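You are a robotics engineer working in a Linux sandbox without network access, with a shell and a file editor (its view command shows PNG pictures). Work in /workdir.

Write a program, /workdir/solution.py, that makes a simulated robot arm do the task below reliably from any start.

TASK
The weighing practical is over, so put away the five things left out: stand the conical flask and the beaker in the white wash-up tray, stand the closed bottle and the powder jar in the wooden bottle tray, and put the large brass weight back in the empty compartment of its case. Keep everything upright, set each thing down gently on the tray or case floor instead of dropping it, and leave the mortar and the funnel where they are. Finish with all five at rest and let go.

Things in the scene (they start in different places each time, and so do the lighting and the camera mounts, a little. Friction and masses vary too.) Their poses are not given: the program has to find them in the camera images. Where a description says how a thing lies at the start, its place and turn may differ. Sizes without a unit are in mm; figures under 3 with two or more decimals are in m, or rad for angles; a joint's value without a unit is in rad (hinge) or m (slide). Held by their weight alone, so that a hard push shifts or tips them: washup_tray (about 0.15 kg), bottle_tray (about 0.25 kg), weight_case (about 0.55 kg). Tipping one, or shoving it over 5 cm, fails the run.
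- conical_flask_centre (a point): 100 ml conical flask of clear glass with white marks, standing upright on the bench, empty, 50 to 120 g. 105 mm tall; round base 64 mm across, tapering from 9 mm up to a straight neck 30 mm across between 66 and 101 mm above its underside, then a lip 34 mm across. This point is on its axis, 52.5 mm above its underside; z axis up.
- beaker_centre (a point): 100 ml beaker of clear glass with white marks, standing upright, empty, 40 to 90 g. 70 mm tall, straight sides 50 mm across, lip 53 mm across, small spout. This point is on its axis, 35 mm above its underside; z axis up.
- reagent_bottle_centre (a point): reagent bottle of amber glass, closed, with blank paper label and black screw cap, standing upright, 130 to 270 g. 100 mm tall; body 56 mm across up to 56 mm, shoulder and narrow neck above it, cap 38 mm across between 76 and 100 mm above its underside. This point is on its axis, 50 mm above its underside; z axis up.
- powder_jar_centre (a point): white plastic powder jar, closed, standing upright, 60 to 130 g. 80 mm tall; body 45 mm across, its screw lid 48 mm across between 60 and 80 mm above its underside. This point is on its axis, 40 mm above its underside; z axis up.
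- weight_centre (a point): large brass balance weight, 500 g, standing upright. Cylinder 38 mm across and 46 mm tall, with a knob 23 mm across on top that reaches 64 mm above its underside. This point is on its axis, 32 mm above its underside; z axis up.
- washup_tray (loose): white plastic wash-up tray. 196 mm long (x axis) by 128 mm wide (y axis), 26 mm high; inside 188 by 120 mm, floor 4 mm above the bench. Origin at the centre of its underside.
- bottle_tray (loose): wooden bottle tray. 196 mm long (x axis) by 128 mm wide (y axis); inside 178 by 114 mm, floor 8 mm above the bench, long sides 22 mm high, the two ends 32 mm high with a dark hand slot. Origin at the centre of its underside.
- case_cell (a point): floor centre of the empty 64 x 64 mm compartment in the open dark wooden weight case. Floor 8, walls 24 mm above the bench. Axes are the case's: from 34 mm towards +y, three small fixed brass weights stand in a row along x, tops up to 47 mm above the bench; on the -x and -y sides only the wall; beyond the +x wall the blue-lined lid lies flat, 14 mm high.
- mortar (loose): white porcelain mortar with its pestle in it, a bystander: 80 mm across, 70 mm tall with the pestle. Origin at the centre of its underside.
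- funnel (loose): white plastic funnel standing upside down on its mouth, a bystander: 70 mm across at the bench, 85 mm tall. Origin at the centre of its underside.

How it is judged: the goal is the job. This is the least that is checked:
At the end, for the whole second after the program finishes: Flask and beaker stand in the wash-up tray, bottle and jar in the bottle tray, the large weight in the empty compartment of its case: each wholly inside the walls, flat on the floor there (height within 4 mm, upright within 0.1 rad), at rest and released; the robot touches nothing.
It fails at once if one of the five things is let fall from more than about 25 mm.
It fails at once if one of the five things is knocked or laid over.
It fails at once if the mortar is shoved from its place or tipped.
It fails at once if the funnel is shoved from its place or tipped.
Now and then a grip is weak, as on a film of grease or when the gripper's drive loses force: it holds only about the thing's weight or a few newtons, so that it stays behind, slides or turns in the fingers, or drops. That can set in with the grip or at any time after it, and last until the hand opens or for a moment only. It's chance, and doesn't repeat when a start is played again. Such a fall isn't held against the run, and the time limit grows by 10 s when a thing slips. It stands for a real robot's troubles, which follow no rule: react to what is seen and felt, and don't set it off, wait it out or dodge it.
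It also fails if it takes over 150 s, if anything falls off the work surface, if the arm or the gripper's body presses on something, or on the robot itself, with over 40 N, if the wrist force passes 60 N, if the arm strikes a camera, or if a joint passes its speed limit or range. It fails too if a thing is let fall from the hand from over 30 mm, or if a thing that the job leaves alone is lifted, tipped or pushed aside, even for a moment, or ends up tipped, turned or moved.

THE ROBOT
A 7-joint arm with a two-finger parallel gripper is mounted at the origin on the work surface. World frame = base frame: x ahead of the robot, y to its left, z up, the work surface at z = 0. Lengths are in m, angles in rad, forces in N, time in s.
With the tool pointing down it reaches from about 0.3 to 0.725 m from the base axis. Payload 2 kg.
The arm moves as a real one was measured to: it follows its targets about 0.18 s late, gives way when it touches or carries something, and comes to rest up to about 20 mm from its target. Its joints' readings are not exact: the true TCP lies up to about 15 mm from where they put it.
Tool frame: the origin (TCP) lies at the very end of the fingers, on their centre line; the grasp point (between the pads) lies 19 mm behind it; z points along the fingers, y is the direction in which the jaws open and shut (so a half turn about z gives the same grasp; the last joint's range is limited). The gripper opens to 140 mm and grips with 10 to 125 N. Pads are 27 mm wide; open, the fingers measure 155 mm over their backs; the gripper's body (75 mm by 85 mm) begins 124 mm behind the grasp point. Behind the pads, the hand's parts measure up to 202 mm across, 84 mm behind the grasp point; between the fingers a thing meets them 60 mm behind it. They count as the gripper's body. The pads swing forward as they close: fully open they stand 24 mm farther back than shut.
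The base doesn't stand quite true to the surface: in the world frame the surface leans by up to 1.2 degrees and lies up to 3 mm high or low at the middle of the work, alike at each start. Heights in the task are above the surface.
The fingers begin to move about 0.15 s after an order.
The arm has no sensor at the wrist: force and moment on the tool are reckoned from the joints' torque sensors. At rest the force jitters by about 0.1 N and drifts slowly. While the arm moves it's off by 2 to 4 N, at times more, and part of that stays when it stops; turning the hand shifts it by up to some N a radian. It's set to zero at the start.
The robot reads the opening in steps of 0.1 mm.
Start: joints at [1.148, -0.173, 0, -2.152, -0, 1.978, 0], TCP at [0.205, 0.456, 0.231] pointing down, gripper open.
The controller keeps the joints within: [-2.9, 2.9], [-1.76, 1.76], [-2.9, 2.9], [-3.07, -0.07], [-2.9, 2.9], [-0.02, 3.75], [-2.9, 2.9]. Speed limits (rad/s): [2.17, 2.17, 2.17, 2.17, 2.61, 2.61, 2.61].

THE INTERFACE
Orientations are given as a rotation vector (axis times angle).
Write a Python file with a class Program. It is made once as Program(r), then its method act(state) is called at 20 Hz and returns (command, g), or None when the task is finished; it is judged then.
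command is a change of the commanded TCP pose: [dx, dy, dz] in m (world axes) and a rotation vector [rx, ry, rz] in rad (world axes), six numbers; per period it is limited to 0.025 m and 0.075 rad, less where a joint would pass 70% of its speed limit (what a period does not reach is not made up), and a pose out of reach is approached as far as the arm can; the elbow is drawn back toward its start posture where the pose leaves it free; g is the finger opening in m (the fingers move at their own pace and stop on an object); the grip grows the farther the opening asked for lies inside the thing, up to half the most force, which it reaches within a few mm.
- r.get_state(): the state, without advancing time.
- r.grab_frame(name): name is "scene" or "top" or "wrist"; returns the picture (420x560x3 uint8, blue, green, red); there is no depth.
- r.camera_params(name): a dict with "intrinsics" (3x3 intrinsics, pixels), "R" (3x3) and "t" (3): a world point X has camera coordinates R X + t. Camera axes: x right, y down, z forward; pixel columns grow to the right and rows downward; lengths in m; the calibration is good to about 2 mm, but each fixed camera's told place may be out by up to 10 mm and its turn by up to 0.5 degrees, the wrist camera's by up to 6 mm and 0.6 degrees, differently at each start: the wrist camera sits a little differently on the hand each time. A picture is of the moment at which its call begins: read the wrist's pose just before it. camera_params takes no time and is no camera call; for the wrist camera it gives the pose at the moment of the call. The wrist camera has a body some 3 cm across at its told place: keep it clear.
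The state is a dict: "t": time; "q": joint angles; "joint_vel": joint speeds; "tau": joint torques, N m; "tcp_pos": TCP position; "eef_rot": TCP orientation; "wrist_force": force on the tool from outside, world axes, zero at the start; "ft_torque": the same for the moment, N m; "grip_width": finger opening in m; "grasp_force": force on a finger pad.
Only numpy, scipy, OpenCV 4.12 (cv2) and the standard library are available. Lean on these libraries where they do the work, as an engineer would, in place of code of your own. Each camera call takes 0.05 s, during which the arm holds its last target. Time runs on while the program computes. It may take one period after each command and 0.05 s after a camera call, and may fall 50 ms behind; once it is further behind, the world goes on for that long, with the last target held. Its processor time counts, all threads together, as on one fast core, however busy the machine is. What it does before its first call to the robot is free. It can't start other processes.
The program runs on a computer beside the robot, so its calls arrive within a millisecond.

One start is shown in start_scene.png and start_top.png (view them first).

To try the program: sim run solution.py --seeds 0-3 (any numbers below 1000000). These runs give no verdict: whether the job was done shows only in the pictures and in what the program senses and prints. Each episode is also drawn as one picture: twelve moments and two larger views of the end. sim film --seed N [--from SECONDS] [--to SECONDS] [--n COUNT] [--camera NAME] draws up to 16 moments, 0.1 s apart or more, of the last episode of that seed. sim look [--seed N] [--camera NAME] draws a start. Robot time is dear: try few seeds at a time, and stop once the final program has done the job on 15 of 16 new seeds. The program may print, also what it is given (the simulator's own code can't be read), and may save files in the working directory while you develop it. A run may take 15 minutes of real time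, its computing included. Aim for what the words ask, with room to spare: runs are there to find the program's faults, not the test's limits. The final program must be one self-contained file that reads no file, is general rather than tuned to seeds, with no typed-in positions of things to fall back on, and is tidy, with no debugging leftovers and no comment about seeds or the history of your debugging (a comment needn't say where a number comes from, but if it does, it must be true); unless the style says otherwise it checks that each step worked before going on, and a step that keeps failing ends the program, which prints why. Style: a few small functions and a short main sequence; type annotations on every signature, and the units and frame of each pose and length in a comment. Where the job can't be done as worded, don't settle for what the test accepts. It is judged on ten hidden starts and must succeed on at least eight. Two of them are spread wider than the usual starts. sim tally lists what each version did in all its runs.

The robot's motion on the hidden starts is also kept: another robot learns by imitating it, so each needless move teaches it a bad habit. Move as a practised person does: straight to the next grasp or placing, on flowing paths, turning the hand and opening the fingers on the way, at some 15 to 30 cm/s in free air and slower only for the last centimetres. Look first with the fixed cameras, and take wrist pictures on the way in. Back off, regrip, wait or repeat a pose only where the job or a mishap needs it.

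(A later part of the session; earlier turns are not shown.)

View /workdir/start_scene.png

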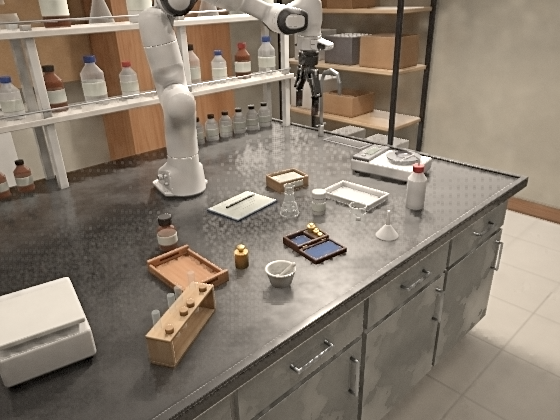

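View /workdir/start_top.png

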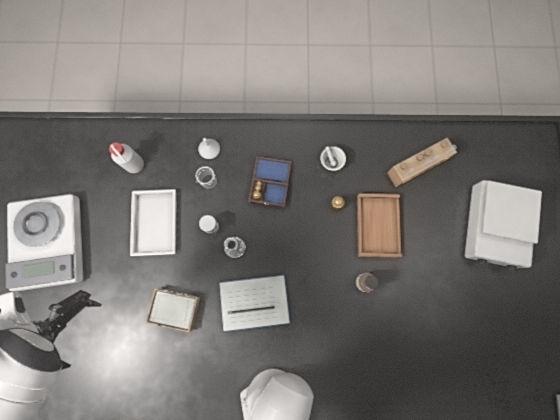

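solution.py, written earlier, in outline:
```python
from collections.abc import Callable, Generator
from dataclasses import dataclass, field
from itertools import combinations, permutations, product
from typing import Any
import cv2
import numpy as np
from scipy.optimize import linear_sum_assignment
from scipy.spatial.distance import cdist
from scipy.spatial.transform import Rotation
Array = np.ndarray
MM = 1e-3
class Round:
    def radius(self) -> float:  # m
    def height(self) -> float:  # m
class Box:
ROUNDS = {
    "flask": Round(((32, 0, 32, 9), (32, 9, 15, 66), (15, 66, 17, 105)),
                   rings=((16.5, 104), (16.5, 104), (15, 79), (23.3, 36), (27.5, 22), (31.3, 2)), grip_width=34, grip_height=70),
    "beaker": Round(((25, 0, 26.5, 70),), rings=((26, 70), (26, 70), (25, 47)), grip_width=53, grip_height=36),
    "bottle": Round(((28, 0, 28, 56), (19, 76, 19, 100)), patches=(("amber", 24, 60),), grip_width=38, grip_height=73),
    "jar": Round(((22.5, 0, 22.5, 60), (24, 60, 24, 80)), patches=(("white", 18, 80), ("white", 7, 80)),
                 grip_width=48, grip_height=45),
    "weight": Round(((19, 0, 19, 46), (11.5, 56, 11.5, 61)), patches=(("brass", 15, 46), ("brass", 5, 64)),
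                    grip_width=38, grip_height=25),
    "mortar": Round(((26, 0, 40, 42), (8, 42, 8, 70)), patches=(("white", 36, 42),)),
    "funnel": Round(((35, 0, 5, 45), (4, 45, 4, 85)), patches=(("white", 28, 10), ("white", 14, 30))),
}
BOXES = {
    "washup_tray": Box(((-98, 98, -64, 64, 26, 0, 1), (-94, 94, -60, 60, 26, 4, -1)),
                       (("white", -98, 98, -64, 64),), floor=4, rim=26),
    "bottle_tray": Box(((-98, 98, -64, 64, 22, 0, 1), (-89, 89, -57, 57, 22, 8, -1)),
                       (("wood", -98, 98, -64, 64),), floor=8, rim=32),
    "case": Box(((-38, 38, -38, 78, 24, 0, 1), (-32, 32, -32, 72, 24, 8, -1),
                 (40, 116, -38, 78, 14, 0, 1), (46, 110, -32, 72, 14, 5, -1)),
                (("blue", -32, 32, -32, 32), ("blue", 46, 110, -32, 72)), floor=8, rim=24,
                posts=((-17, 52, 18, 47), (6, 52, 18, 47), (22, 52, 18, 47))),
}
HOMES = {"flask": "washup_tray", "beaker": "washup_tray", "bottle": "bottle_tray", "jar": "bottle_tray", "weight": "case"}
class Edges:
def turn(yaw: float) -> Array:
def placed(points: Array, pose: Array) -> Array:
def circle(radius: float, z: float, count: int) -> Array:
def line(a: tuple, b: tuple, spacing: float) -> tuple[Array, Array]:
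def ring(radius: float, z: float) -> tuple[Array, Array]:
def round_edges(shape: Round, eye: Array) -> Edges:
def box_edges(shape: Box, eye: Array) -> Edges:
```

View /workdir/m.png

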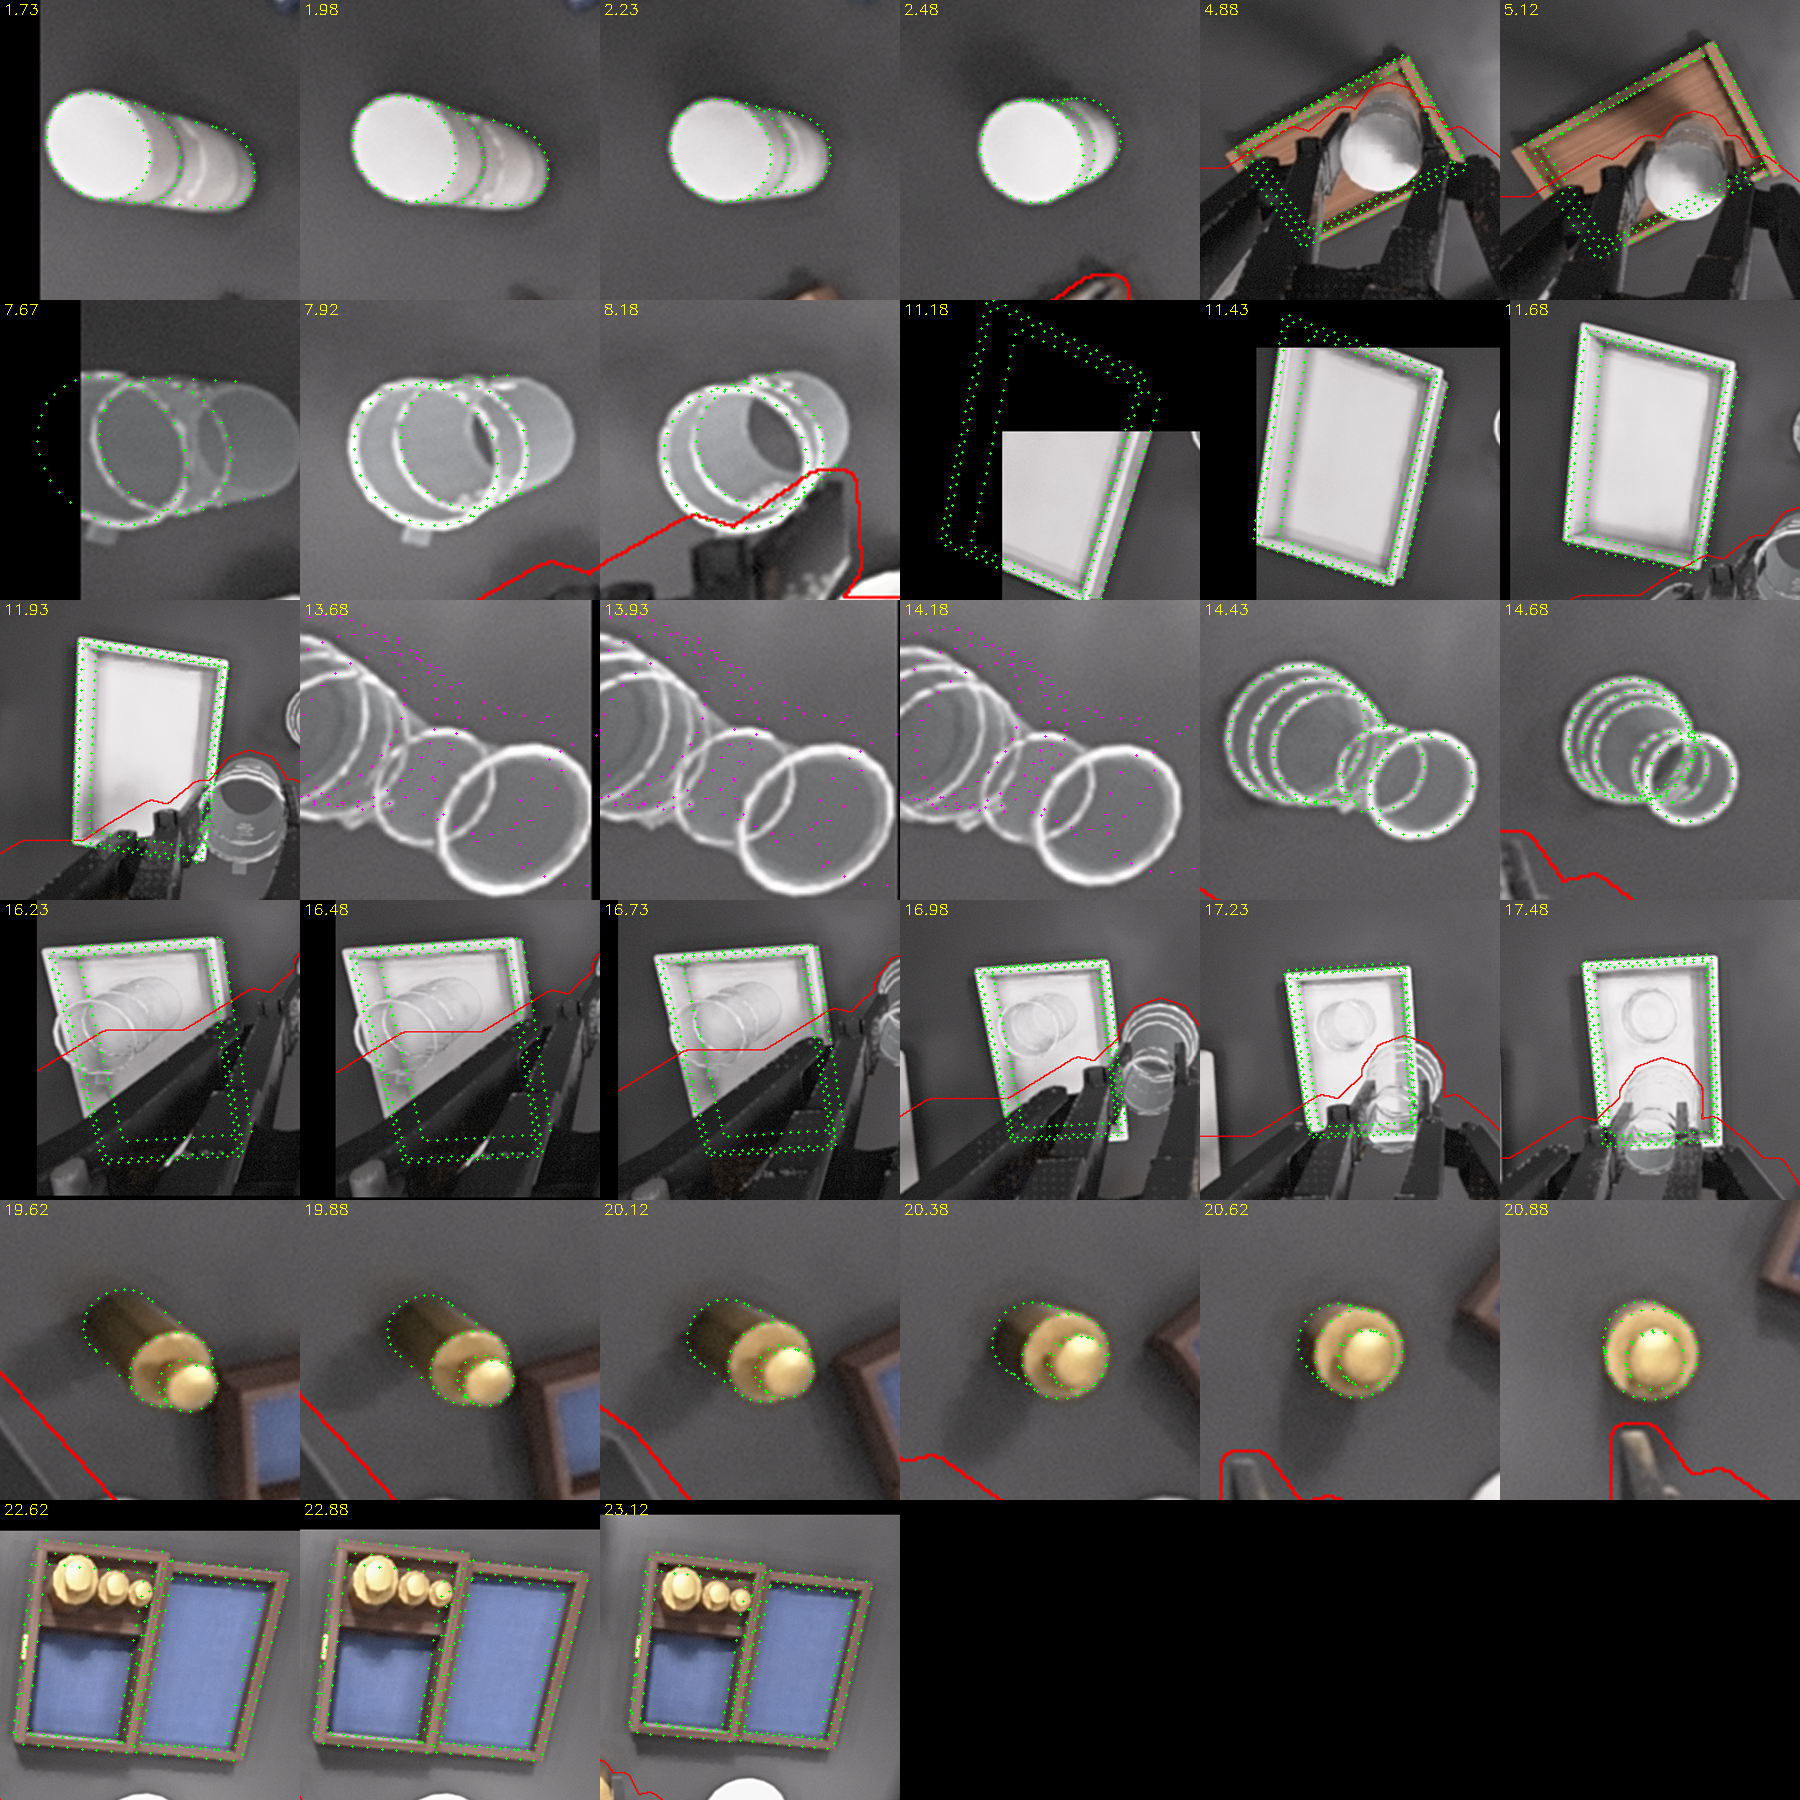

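```bash
cd /workdir; cat > ident.py <<'E'
from solution import *
import pickle
np.set_printoptions(precision=4,suppress=True,linewidth=200)
DH=[(0,.333,0),(0,0,-1),(0,.316,1),(.0825,0,1),(-.0825,.384,-1),(0,0,1),(.088,0,1)]
def fk(q,L=.352):
    T=np.eye(4);ax=[];o=[]
    for (a,d,al),th in zip(DH,q):
        ca,sa=(1,0) if al==0 else (0,al);c,s=np.cos(th),np.sin(th)
        T=T@np.array([[c,-s,0,a],[s*ca,c*ca,-sa,-d*sa],[s*sa,c*sa,ca,d*ca],[0,0,0,1]]);ax.append(T[:3,2]);o.append(T[:3,3])
    p=T[:3,3]+L*T[:3,2];ax=np.array(ax)
    return p,T[:3,:3],np.vstack([np.cross(ax,p-np.array(o)).T,ax.T])
def ik(q,p,R,L):
    q=q.copy()
    for _ in range(5):
        x,Rx,J=fk(q,L);e=np.r_[p-x,Rotation.from_matrix(R@Rx.T).as_rotvec()];q+=np.linalg.pinv(J)@e
    return q
if __name__=='__main__':
    S=pickle.load(open('data/r0.pkl','rb'))['st'][:-1];st=S[0][0]
    p,R,_=fk(st['q'],0);print(R.T@(st['tcp_pos']-p),R.T@Rotation.from_rotvec(st['eef_rot']).as_matrix());L=(R.T@(st['tcp_pos']-p))[2]
    t=np.array([s[0]['t'] for s in S]);q=np.array([s[0]['q'] for s in S]);qd=np.array([s[0]['joint_vel'] for s in S])
    qc=np.array([ik(s[0]['q'],s[1][:3],orientation(s[1]).as_matrix(),L) for s in S])
    qdd=np.gradient(qd,t,axis=0);ok=(t>2)
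    print(q.min(0),q.max(0))
    for j in range(7):
        best=[]
        for d in np.arange(0.025,.25,.0125):
            e=np.interp(t-d,t,qc[:,j])-q[:,j];m=ok&(abs(qd[:,j])>.01)
            A=np.c_[qd[:,j],np.sign(qd[:,j]),qdd[:,j],t*0+1];w=np.linalg.lstsq(A[m],e[m])[0];best.append((np.std(A[m]@w-e[m]),d,w))
        print(j,min(best,key=lambda b:b[0]), best[3])
    W,H=1800,230;im=np.full((7*H,W,3),255,np.uint8)
    for j in range(7):
        e=np.interp(t-.18,t,qc[:,j])-q[:,j]
        for y,c in((e/.04,(0,0,255)),(qd[:,j]/1.,(255,0,0)),(0*t,(0,0,0))):
            cv2.polylines(im,[np.c_[t/t[-1]*W,H*(j+.5)-y*H/2].astype(np.int32)],False,c)
    cv2.imwrite('m.png',im)
E
python3 ident.py; python3 - <<'E'
import pickle,cv2,numpy as np
L=pickle.load(open('/workdir/data/r0.pkl','rb'))
ims=[f[2][:280,:400] for f in L['fr'] if f[1]=='washup_tray']
cv2.imwrite('/workdir/m2.png',cv2.resize(np.vstack([np.hstack([ims[2],ims[3]]),np.hstack([ims[5],ims[9]])]),None,fx=2.2,fy=2.2,interpolation=cv2.INTER_CUBIC))
E
```

View /workdir/m.png

View /workdir/m2.png

```text
[ 0.     -0.      0.3509] [[ 1.  0.  0.]
 [-0.  1. -0.]
 [ 0.  0.  1.]]
[-0.7196 -0.3152 -0.3849 -2.4816 -0.0789  1.9783 -0.842 ] [ 1.148   0.6511  0.     -1.4627  0.1092  2.467   1.0258]
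0 (np.float64(0.010312483986901117), np.float64(0.22500000000000006), array([-0.0271,  0.0112,  0.0054,  0.015 ])) (np.float64(0.01099580384697551), np.float64(0.06250000000000001), array([0.1322, 0.0077, 0.0118, 0.012 ]))
1 (np.float64(0.013890775959081099), np.float64(0.22500000000000006), array([ 0.1   ,  0.0061,  0.001 , -0.0013])) (np.float64(0.01812676470894622), np.float64(0.06250000000000001), array([0.2303, 0.0091, 0.0242, 0.0001]))
2 (np.float64(0.008155548406969824), np.float64(0.17500000000000004), array([-0.0036,  0.0117, -0.0009, -0.0167])) (np.float64(0.008219853592540774), np.float64(0.06250000000000001), array([ 0.1134,  0.0101,  0.004 , -0.0157]))
3 (np.float64(0.02258089719014244), np.float64(0.17500000000000004), array([0.1672, 0.0008, 0.0002, 0.0099])) (np.float64(0.024510000380270333), np.float64(0.06250000000000001), array([0.2681, 0.0019, 0.0159, 0.011 ]))
4 (np.float64(0.007112584392725787), np.float64(0.22500000000000006), array([ 0.062 ,  0.0157, -0.0079,  0.0043])) (np.float64(0.007347617760914829), np.float64(0.06250000000000001), array([0.216 , 0.0165, 0.0044, 0.0039]))
5 (np.float64(0.01218808692915051), np.float64(0.18750000000000006), array([ 0.0713,  0.0205,  0.0023, -0.0125])) (np.float64(0.014273927277380877), np.float64(0.06250000000000001), array([ 0.1607,  0.025 ,  0.0131, -0.012 ]))
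6 (np.float64(0.014762711402515154), np.float64(0.18750000000000006), array([0.0874, 0.0152, 0.0004, 0.0023])) (np.float64(0.017976309385618464), np.float64(0.06250000000000001), array([0.1986, 0.0178, 0.0064, 0.0032]))
```

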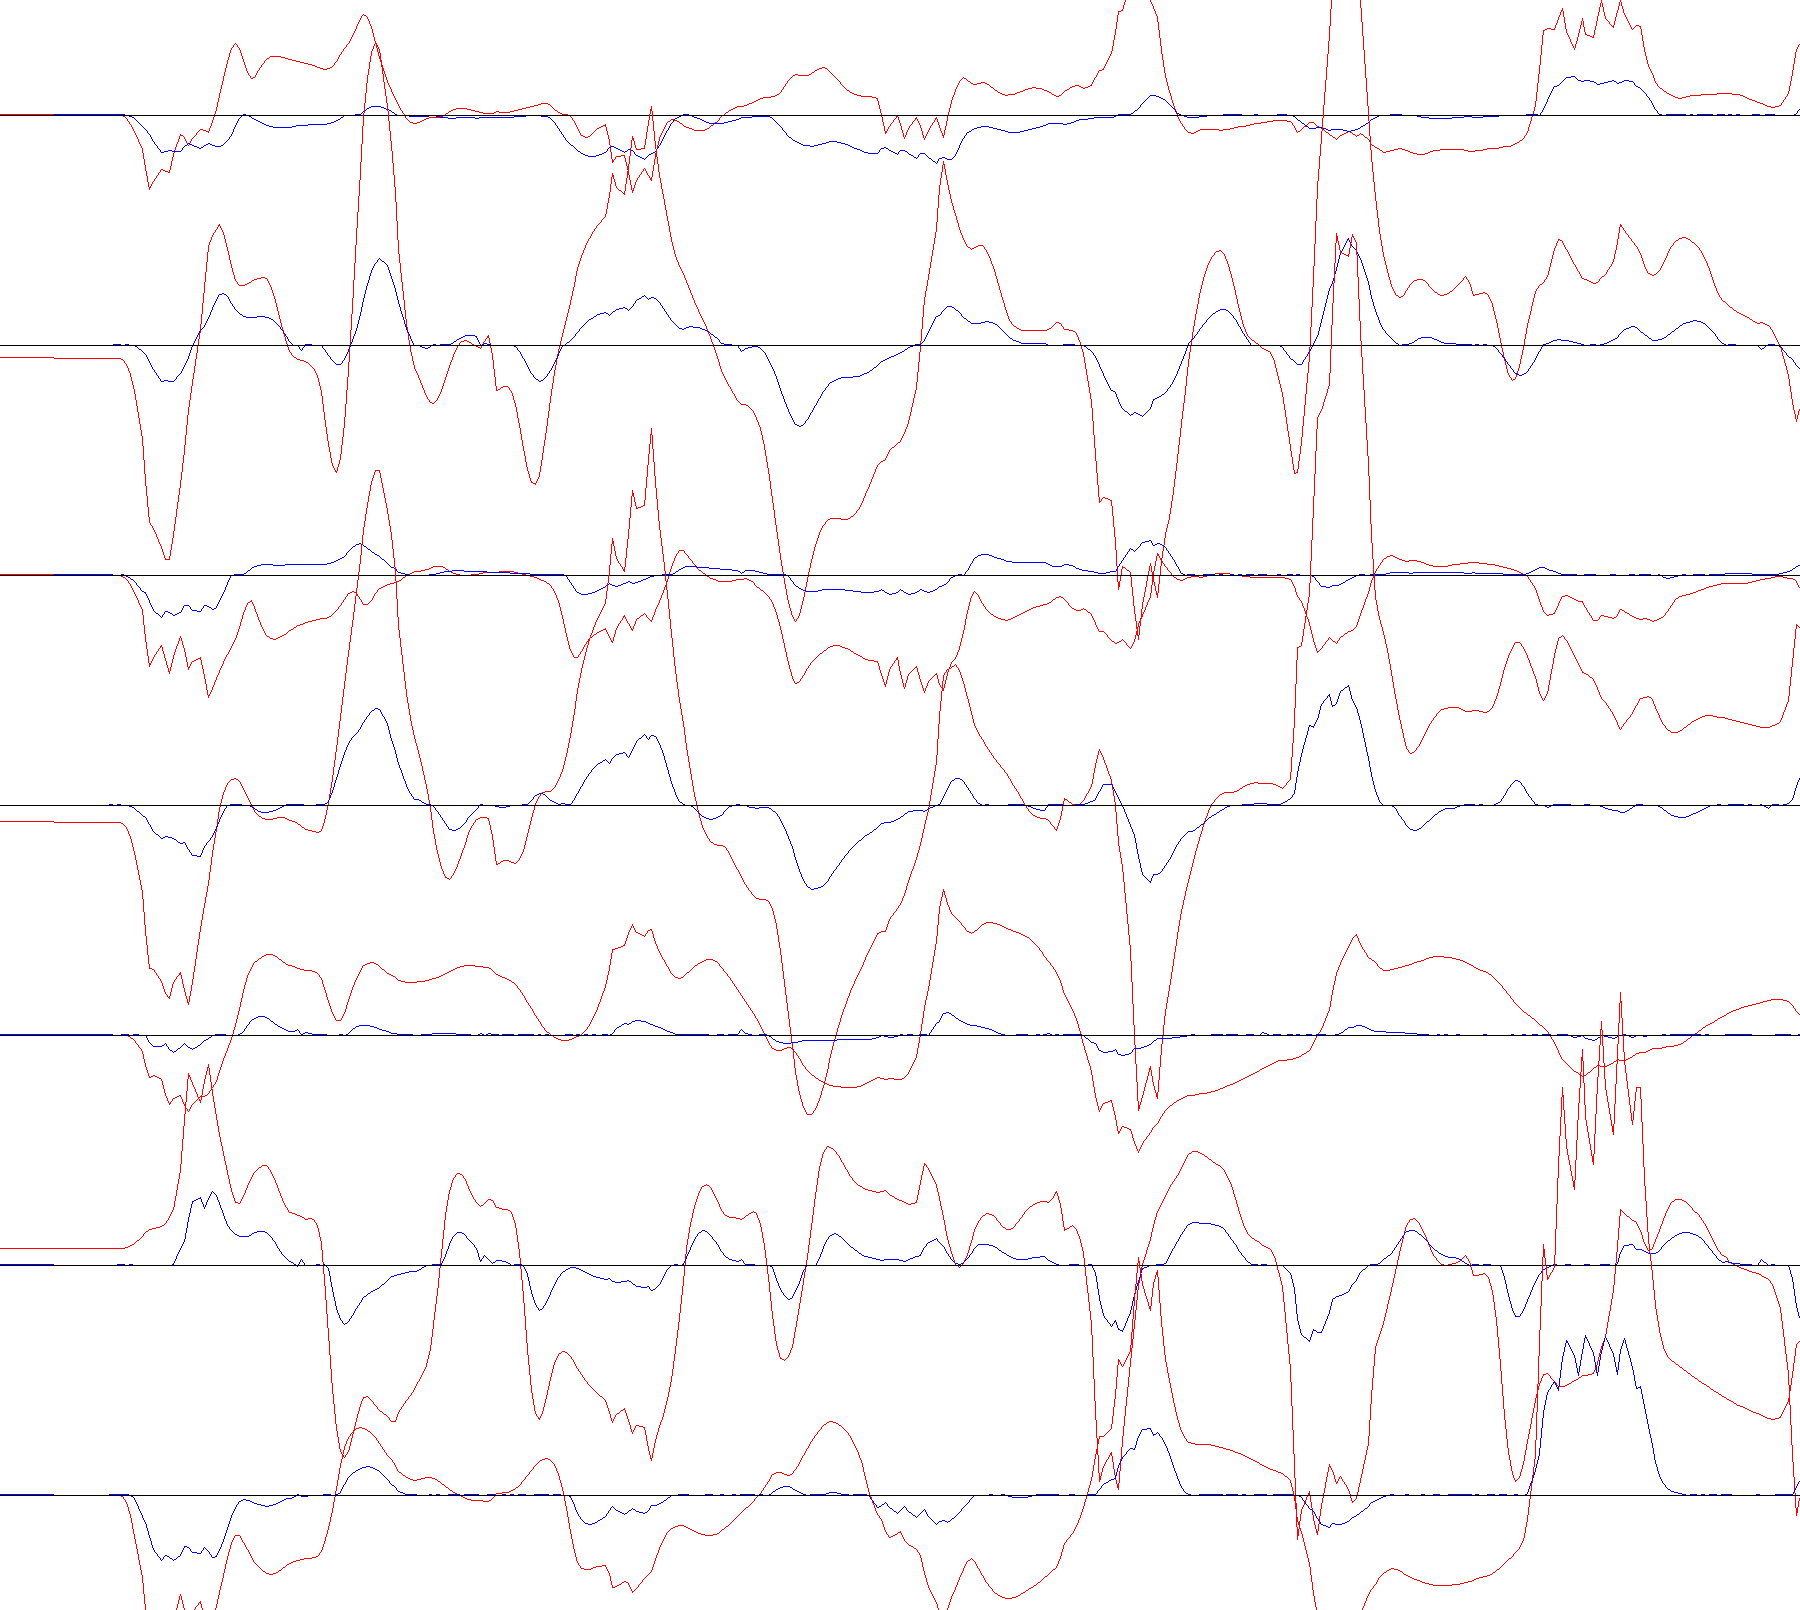

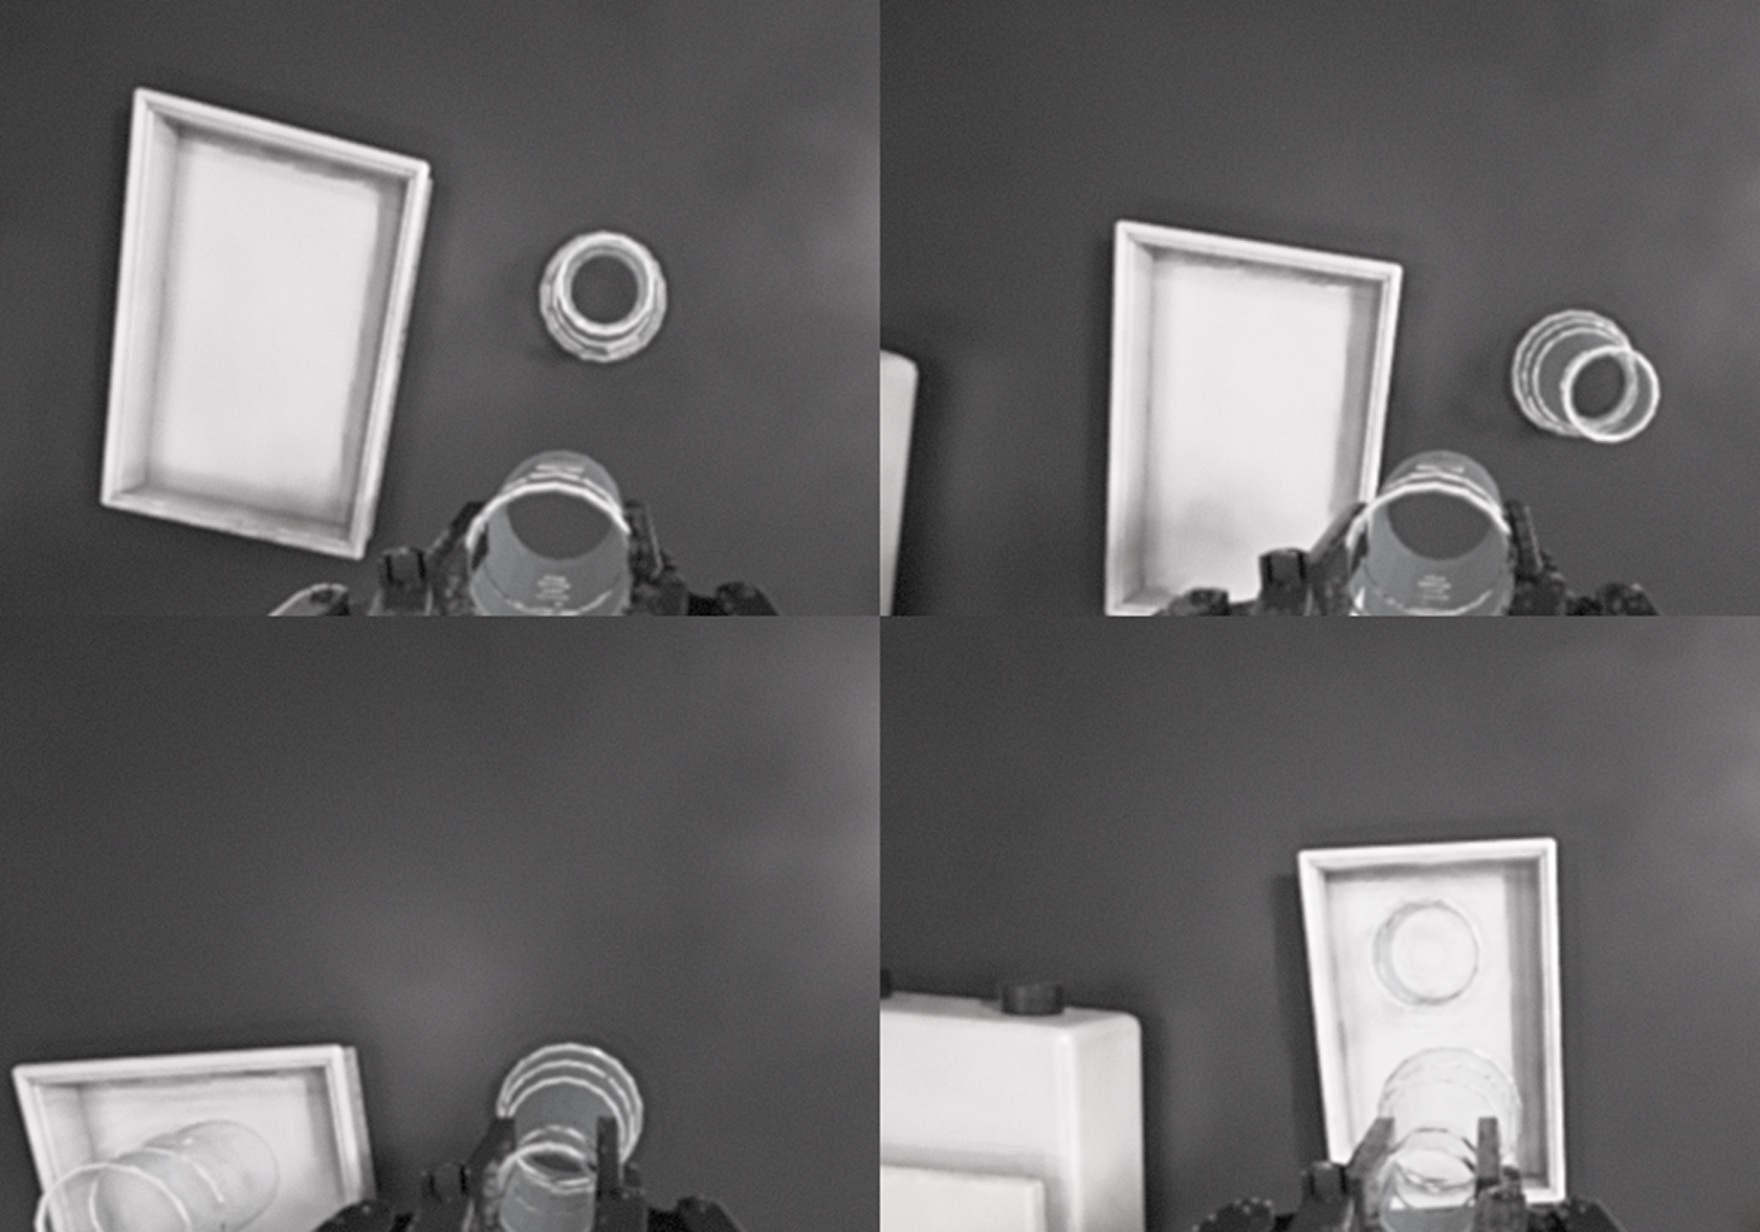

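```bash
cd /workdir; cat > ident2.py <<'E'
from ident import *
np.set_printoptions(precision=3,suppress=True,linewidth=200)
S=pickle.load(open('data/r0.pkl','rb'))['st'][:-1]
A=[(s[0],s[1][:3],orientation(s[1])) for s in S]
log,_=pickle.load(open('data/p2.pkl','rb'));B=[(l[0],l[1],Rotation.from_rotvec(l[2])) for l in log]
from scipy.spatial.transform import Slerp
def rows(D,d,v0):
    t=np.array([s[0]['t'] for s in D]);q=np.array([s[0]['q'] for s in D]);qd=np.array([s[0]['joint_vel'] for s in D]);qdd=np.gradient(qd,t,axis=0)
    c=np.array([s[1] for s in D]);sl=Slerp(t,Rotation.concatenate([s[2] for s in D]));X=[];Y=[]
    ts=np.arange(0,t[-1],.005);k=np.searchsorted(t,ts,side='right')-1
    for i in range(10,len(t)):
        if abs(qd[i]).max()<.05: continue
        kk=k[(ts>t[i]-d-.04)&(ts<t[i]-d+.04)]
        if not len(kk):continue
        qc=ik(q[i],c[kk].mean(0),Rotation.concatenate([D[j][2] for j in kk]).mean().as_matrix(),.3509)
        W=np.array([1,1,1,.3,.3,.1])[:,None]*fk(q[i],.3509)[2]
        X.append(np.hstack([W*qd[i],W*np.tanh(qd[i]/v0),W*qdd[i],W]));Y.append(W@(qc-q[i]))
    return np.vstack(X),np.concatenate(Y)
for d in (.05,.1,.15):
  for v0 in (.005,.015,.04):
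    X,Y=map(np.concatenate,zip(rows(A,d,v0),rows(B,d,v0)));w=np.linalg.solve(X.T@X+1e-3*np.eye(28),X.T@Y);print(d,v0,np.std(X@w-Y)*1e3,*w.reshape(4,7))
E
python3 ident2.py
cat > t4.py <<'E'
from solution import *
import pickle
L=pickle.load(open('data/r0.pkl','rb'))
F=[f for f in L['fr'] if f[1]=='washup_tray']
from scipy.optimize import least_squares
np.set_printoptions(precision=1,suppress=True)
for f in (F[2],F[3],F[9]):
  v=View(*f[2:7])
  for hx,hy in((98,64),(100,66),(101,67),(102,68)):
    P,T=map(np.vstack,zip(*[line(a,b,5) for a,b in(((-hx,-hy,26),(hx,-hy,26)),((-hx,hy,26),(hx,hy,26)),((-hx,-hy,26),(-hx,hy,26)),((hx,-hy,26),(hx,hy,26)))]))
    p,c,s=fit_edges(v,Edges(P*MM,T,np.zeros(len(P),bool)),f[8],f[8],np.diag([.02,.02,.03,.1])**2);print(f[0],hx,p*1e3,'%.2f'%s)
E
python3 t4.py
```

```text
0.05 0.005 3.6125337515801283 [0.145 0.205 0.154 0.207 0.167 0.215 0.183] [0.001 0.001 0.003 0.001 0.013 0.01  0.011] [0.014 0.019 0.013 0.015 0.009 0.013 0.006] [-0.014 -0.     0.012  0.008  0.002 -0.007  0.001]
0.05 0.015 3.6272083345792505 [0.144 0.205 0.146 0.207 0.15  0.215 0.181] [0.001 0.001 0.005 0.001 0.015 0.01  0.012] [0.014 0.019 0.013 0.015 0.009 0.013 0.006] [-0.014 -0.     0.012  0.008  0.002 -0.007  0.001]
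0.05 0.04 3.6621637460896905 [0.145 0.205 0.133 0.207 0.115 0.211 0.18 ] [0.001 0.001 0.007 0.001 0.02  0.011 0.012] [0.014 0.019 0.013 0.015 0.009 0.013 0.007] [-0.015 -0.     0.013  0.008  0.002 -0.007  0.001]
0.1 0.005 3.173241741262337 [0.105 0.17  0.112 0.169 0.129 0.174 0.14 ] [ 0.001 -0.     0.003  0.001  0.012  0.011  0.01 ] [0.008 0.013 0.007 0.009 0.005 0.007 0.001] [-0.016 -0.001  0.014  0.007  0.002 -0.007  0.001]
0.1 0.015 3.187157471152199 [0.105 0.17  0.105 0.169 0.114 0.173 0.138] [ 0.    -0.     0.004  0.001  0.014  0.012  0.011] [0.008 0.013 0.007 0.009 0.005 0.007 0.001] [-0.016 -0.001  0.015  0.007  0.002 -0.007  0.001]
0.1 0.04 3.2236907413649187 [0.107 0.169 0.095 0.169 0.083 0.169 0.137] [-0.     0.     0.006  0.001  0.018  0.013  0.011] [0.008 0.013 0.007 0.009 0.005 0.007 0.001] [-0.017 -0.001  0.016  0.007  0.002 -0.007  0.001]
0.15 0.005 2.8971506888806053 [0.057 0.13  0.066 0.126 0.087 0.129 0.091] [ 0.    -0.001  0.003  0.001  0.011  0.012  0.01 ] [ 0.004  0.008  0.005  0.005  0.003  0.003 -0.001] [-0.018 -0.002  0.017  0.006  0.001 -0.007  0.001]
0.15 0.015 2.90505140020836 [0.057 0.13  0.059 0.126 0.072 0.126 0.089] [ 0.    -0.001  0.004  0.001  0.013  0.012  0.011] [ 0.004  0.008  0.005  0.004  0.003  0.003 -0.001] [-0.019 -0.002  0.017  0.006  0.001 -0.007  0.002]
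0.15 0.04 2.9395034387274688 [0.059 0.129 0.049 0.126 0.041 0.122 0.088] [-0.    -0.001  0.005  0.001  0.017  0.014  0.011] [ 0.004  0.008  0.004  0.005  0.003  0.003 -0.001] [-0.02  -0.002  0.018  0.006  0.001 -0.007  0.002]
11.675 98 [ 430.1 -438.8    8.7  -91.8] 0.97
11.675 100 [ 427.8 -435.7    9.7  -92.2] 0.87
11.675 101 [ 430.4 -429.3   17.1  -92.8] 0.81
11.675 102 [ 430.5 -431.7   12.5  -92.8] 0.81
11.925 98 [ 426.3 -430.5   24.1  -89.9] 1.00
11.925 100 [ 427.4 -434.1   14.5  -90.1] 1.00
11.925 101 [ 428.  -435.8   10.   -89.7] 1.00
11.925 102 [ 428.6 -437.6    5.3  -90. ] 1.00
17.475 98 [ 424.2 -444.1   -0.7  -90.3] 0.98
17.475 100 [ 428.6 -438.7   12.3  -88.3] 1.00
17.475 101 [ 428.8 -439.2    7.1  -88.3] 1.00
17.475 102 [ 425.3 -439.5    2.1  -88.7] 0.85
```

```bash
cd /workdir; cat > plant.py <<'E'
from ident import *
from scipy.optimize import least_squares
np.set_printoptions(precision=4,suppress=True,linewidth=200)
Q0=np.array([1.148,-.173,0,-2.152,0,1.978,0])
def ikstep(q,p,R):
    J=fk(q,.3509)[2];q=q+(np.eye(7)-np.linalg.pinv(J)@J)@(Q0-q)*.05
    return ik(q,p,R,.3509)
def stepq(q,v,u,P,dt):
    a,M,f=P
    v=v+dt*(u-q)/M; v=np.sign(v)*np.maximum(abs(v)-dt*f/M,0); v=v/(1+dt*a/M)
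    return q+v*dt,v
def prep(D):
    t=np.array([s[0]['t'] for s in D]);q=D[0][0]['q'];qc=[]
    for s in D: q=ikstep(q,s[1],s[2].as_matrix());qc.append(q)
    W=np.array([np.array([1,1,1,.3,.3,.1])[:,None]*fk(s[0]['q'],.3509)[2] for s in D])
    # errors about the measured posture, in task space
    return t,np.array(qc),np.array([s[0]['q'] for s in D]),W,D
def run(pre,P,d):
    t,qc,qm,W,D=pre;T=np.arange(0,t[-1]+.03,.0125);q=qm[0].copy();v=q*0;o=[]
    tt=np.arange(-1,t[-1]+1,.0125);U=qc[np.clip(np.searchsorted(t,tt+1e-6)-1,0,None)];U=np.array([np.interp(T-d,tt,U[:,j]) for j in range(7)]).T
    for u in U: o.append(q);q,v=stepq(q,v,u,P,.0125)
    o=np.array(o)[np.round(t/.0125).astype(int)]
    e=[]
    for qq,s in zip(o,D):
        p,R,_=fk(qq,.3509);e.append(np.r_[p-s[0]['tcp_pos'],(Rotation.from_matrix(R)*Rotation.from_rotvec(s[0]['eef_rot']).inv()).as_rotvec()*[.3,.3,.1]])
    return np.array(e)
if __name__=='__main__':
    from scipy.ndimage import gaussian_filter1d as gf
    S=pickle.load(open('data/r0.pkl','rb'))['st'][:-1]
    A=prep([(s[0],s[1][:3],orientation(s[1])) for s in S])
    log,_=pickle.load(open('data/p2.pkl','rb'));B=prep([(l[0],l[1],Rotation.from_rotvec(l[2])) for l in log])
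    def res(x):
        e=[run(p,np.exp(x[:21]).reshape(3,7),x[21]) for p in (A,B)]
        return np.r_[np.concatenate([k-gf(k,20,axis=0)*.8 for k in e]).ravel(),(x-x0)*.003]
    x0=np.r_[np.log([.105,.17,.11,.17,.125,.174,.14,.008,.013,.007,.009,.005,.007,.002,.003,.003,.003,.003,.012,.011,.01]),.09]
    r=least_squares(res,x0,diff_step=.02,max_nfev=12);print(np.std(res(x0)),np.std(r.fun),np.exp(r.x[:21]).reshape(3,7),r.x[21]);np.save('plant.npy',r.x)
    for p in (A,B): print((run(p,np.exp(r.x[:21]).reshape(3,7),r.x[21])[::20]*1e3).round(1))
E
time python3 plant.py
```

```text
0.002413664705590397 0.002039515652568217 [[0.1223 0.1659 0.0945 0.1615 0.1535 0.1716 0.1325]
 [0.0083 0.0108 0.0061 0.0081 0.0021 0.0064 0.0021]
 [0.0002 0.001  0.0028 0.0023 0.0114 0.0112 0.009 ]] 0.11304607483094614
[[ -0.   -0.   -0.   -0.   -0.   -0. ]
 [ -6.1  -1.9   0.9   2.1   1.5  -1. ]
 [  0.3   0.1   3.6   1.    0.9   0.7]
 [ -4.3   1.6   0.4   4.2   1.2  -0.7]
 [ -5.1   0.5   7.8   1.3   3.8  -0.3]
 [ -4.4   0.5   1.8   3.    1.3  -0.6]
 [  0.3   4.7   4.1  -1.7   0.7   0.6]
 [  4.1   4.1   4.5   2.6   1.2   0. ]
 [ -4.9   0.4   3.4   2.3   0.2  -0.6]
 [ -2.8   6.1   7.   -1.1  -2.3  -0.3]
 [ -2.7  -0.4   1.5   0.6  -1.5  -0.1]
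 [  4.   -2.    3.8   2.1  -3.2   0.6]
 [ -2.9  -2.2   3.6  -1.2   1.3  -0.2]
 [ -1.8  -2.2   5.   -2.5  -2.3  -0.5]
 [ -1.9  -5.9   1.4  -5.2   3.3  -0.3]
 [  3.3 -13.2   1.6   3.5   3.9   0.5]
 [  9.1  -3.6   7.1   5.4  -6.4   0.7]
 [  3.8  -5.6   1.    2.9  -3.1   0.7]
 [  4.1  -8.    3.6  -4.    2.8  -1.7]
 [  8.6  -2.1   7.2  -1.6  -0.1  -3.5]
 [  9.1  -2.5   7.8  -0.7  -2.6  -3.5]]
[[-0.  -0.  -0.  -0.  -0.  -0. ]
 [-3.   2.7  3.  -1.5  1.1  0.7]
 [ 1.1  4.1  3.7  1.9  1.4  0. ]
 [-4.1  2.1  4.2  2.   1.   0.4]
 [-0.9 -0.8  2.7  3.  -2.6  0.6]
 [ 2.8 -0.4 -1.8  0.2  0.9  0.5]
 [ 2.7  0.8  1.9  3.4  2.2 -0. ]
 [-1.8  1.1  3.4  2.7  3.6  0.3]
 [-2.7  0.6  2.4  1.1 -2.7 -0.3]
 [ 3.8 -1.8  0.3 -0.2 -0.6  1. ]
 [ 2.6  0.5  2.1  5.2  1.6  0.2]
 [-2.5  8.4  3.6  4.4 -2.9 -0.3]
 [-3.2  3.7  4.1  1.5 -2.1  0.2]
 [ 1.5 -0.9  2.  -2.7 -4.8  0.9]
 [ 2.  -6.4 -2.1 -0.2 -2.4  0.6]
 [ 1.7 -1.4  1.1  4.   0.9  0.5]]

real	0m22.064s
user	0m24.708s
sys	0m0.087s
```

```bash
cd /workdir; cat > tune.py <<'E'
from plant import *
import solution,itertools
x=np.load('plant.npy');P0=np.exp(x[:21]).reshape(3,7);P0[2,:4]=[.003,.004,.003,.004]
class Mock:
    def __init__(s,p):
        s.c=p[:3].copy();s.R=orientation(np.r_[p,0,0]);q=Q0.copy();q[0]=np.arctan2(p[1],p[0])
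        s.q=ik(q,s.c,s.R.as_matrix(),.3509);s.qc=s.q.copy();s.v=s.q*0;s.t=0;s.buf=[s.qc]*9
    def get_state(s):
        p,R,_=fk(s.q,.3509);return dict(t=s.t,q=s.q,tcp_pos=p,eef_rot=Rotation.from_matrix(R).as_rotvec(),grip_width=.1)
    def step(s,c):
        s.c=s.c+c[:3];s.R=Rotation.from_rotvec(c[3:])*s.R;s.qc=ik(s.qc,s.c,s.R.as_matrix(),.3509)
        for _ in range(4): s.buf.append(s.qc);s.q,s.v=stepq(s.q,s.v,s.buf.pop(0),P0,.0125)
        s.t+=.05
def trial(seed,lag,gain,kp,lead,acc,ramp,ff):
    g=np.random.default_rng(seed);a,b=[np.array([g.uniform(.4,.68),g.uniform(-.35,.35),.05,g.uniform(-.5,.5)]) for _ in range(2)]
    m=Mock(a);arm=Arm(m);ups=stroke(upward(.08),.2,.35);cr=stroke(b-a,.28,ramp);cr.start=.3;dn=stroke(upward(-.08),.12,.4);dn.start=cr.end-.3
    ref=lambda t:np.r_[a+sum(s.change*s.progress(t) for s in (ups,cr,dn)),0,0]
    H=[np.r_[a,0,0]]*12;trim=np.zeros(6);last=H[0];out=[];HR=list(H)
    w=np.exp(-.5*((np.arange(12,0,-1)-lag)/1.5)**2);w/=w.sum()
    while m.t<dn.end+.5:
        arm.state=m.get_state();x=arm.measured;out.append(x)
        trim+=gain*(w@np.array(H[-12:])-x-trim);t=m.t+.05
        c=ref(t)+trim+kp*(w@np.array(HR[-12:])-x);HR.append(ref(t))
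        v=(ref(t+.05)-ref(t-.05))/.1;ac=(ref(t+.05)+ref(t-.05)-2*ref(t))/.0025
        H.append(c.copy());tan=np.array([-x[1],x[0],0])/np.hypot(*x[:2])
        c[:3]+=lead*(v[:3]-tan*(tan@v[:3]))+acc*ac[:3]
        if ff:
            J=fk(m.q,.3509)[2];qd=np.linalg.pinv(J)@v[[0,1,2,4,5,3]];c+=(J@(ff*np.array([.003,.004,.003,.004,.011,.011,.009])*np.tanh(qd/.02)))[[0,1,2,5,3,4]]
        m.step(np.r_[(c-last)[:3],(orientation(c)*orientation(last).inv()).as_rotvec()]);last=c
    o=np.array(out);late=o[len(o)//2:];e=np.hypot(*(late[:,:2]-b[:2]).T)
    return e[late[:,2]<.10].max(),e[late[:,2]<.056].max(),.05-late[:,2].min(),o[:,2].max()-.13,np.abs(o[-8,4:]).max()
for cfg in [(4.76,.22,0,0,0,.5,0),(5.5,.22,0,0,0,.5,0),(4.76,.22,0,0,0,.7,0),(4.5,.22,0,.06,0,.5,0),(4.5,.22,0,.06,.004,.5,0),(4.5,.22,0,.06,.004,.7,0),(4.5,.4,0,.06,.004,.7,0),(4.5,.1,0,.06,.004,.7,0),(4.5,.22,.3,.06,.004,.7,0),(5,.22,0,.06,.004,.7,0),(5,.35,0,.04,.004,.7,0),(4.5,.22,0,.06,.004,.7,1),(4.5,.22,0,.06,.004,.5,1)]:
    r=np.array([trial(s,*cfg) for s in range(14)])*1e3;print(cfg,r.mean(0).round(1),r.max(0).round(1))
E
python3 tune.py
```

```text
(4.76, 0.22, 0, 0, 0, 0.5, 0) [ 3.7  1.9  6.6 11.3  4.9] [ 6.4  2.9  7.5 17.   9.4]
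(5.5, 0.22, 0, 0, 0, 0.5, 0) [3.8 1.6 2.7 6.  5. ] [ 5.4  3.7  3.1 11.2 10.9]
(4.76, 0.22, 0, 0, 0, 0.7, 0) [ 3.4  1.9  6.8 10.9  5. ] [ 6.5  3.1  7.4 15.7  8.4]
(4.5, 0.22, 0, 0.06, 0, 0.5, 0) [4.7 1.9 2.  5.3 4.2] [ 7.5  3.5  2.7 10.9  9.5]
(4.5, 0.22, 0, 0.06, 0.004, 0.5, 0) [5.5 2.1 2.  5.3 3.5] [8.9 4.9 2.5 9.1 9.9]
(4.5, 0.22, 0, 0.06, 0.004, 0.7, 0) [4.5 2.  2.1 4.9 3.6] [8.1 4.  2.4 8.9 8.7]
(4.5, 0.4, 0, 0.06, 0.004, 0.7, 0) [3.9 1.5 2.6 5.8 2.8] [6.5 2.9 3.  9.4 7. ]
(4.5, 0.1, 0, 0.06, 0.004, 0.7, 0) [4.9 3.3 1.1 3.6 6.4] [ 8.3  6.2  1.3  7.7 12.1]
(4.5, 0.22, 0.3, 0.06, 0.004, 0.7, 0) [3.7 1.5 2.3 5.5 2.8] [6.4 2.7 2.5 9.2 6.3]
(5, 0.22, 0, 0.06, 0.004, 0.7, 0) [3.5 1.6 0.1 2.5 3.8] [5.8 4.1 0.2 5.4 9.9]
(5, 0.35, 0, 0.04, 0.004, 0.7, 0) [2.9 1.5 2.2 5.2 3.1] [5.9 3.4 2.5 8.8 6.9]
(4.5, 0.22, 0, 0.06, 0.004, 0.7, 1) [ 2.4  1.5 -0.5  3.5  3.9] [4.5 2.4 0.3 5.7 6. ]
(4.5, 0.22, 0, 0.06, 0.004, 0.5, 1) [ 3.2  1.6 -0.6  4.1  4. ] [5.9 2.4 0.4 6.  7.6]
```

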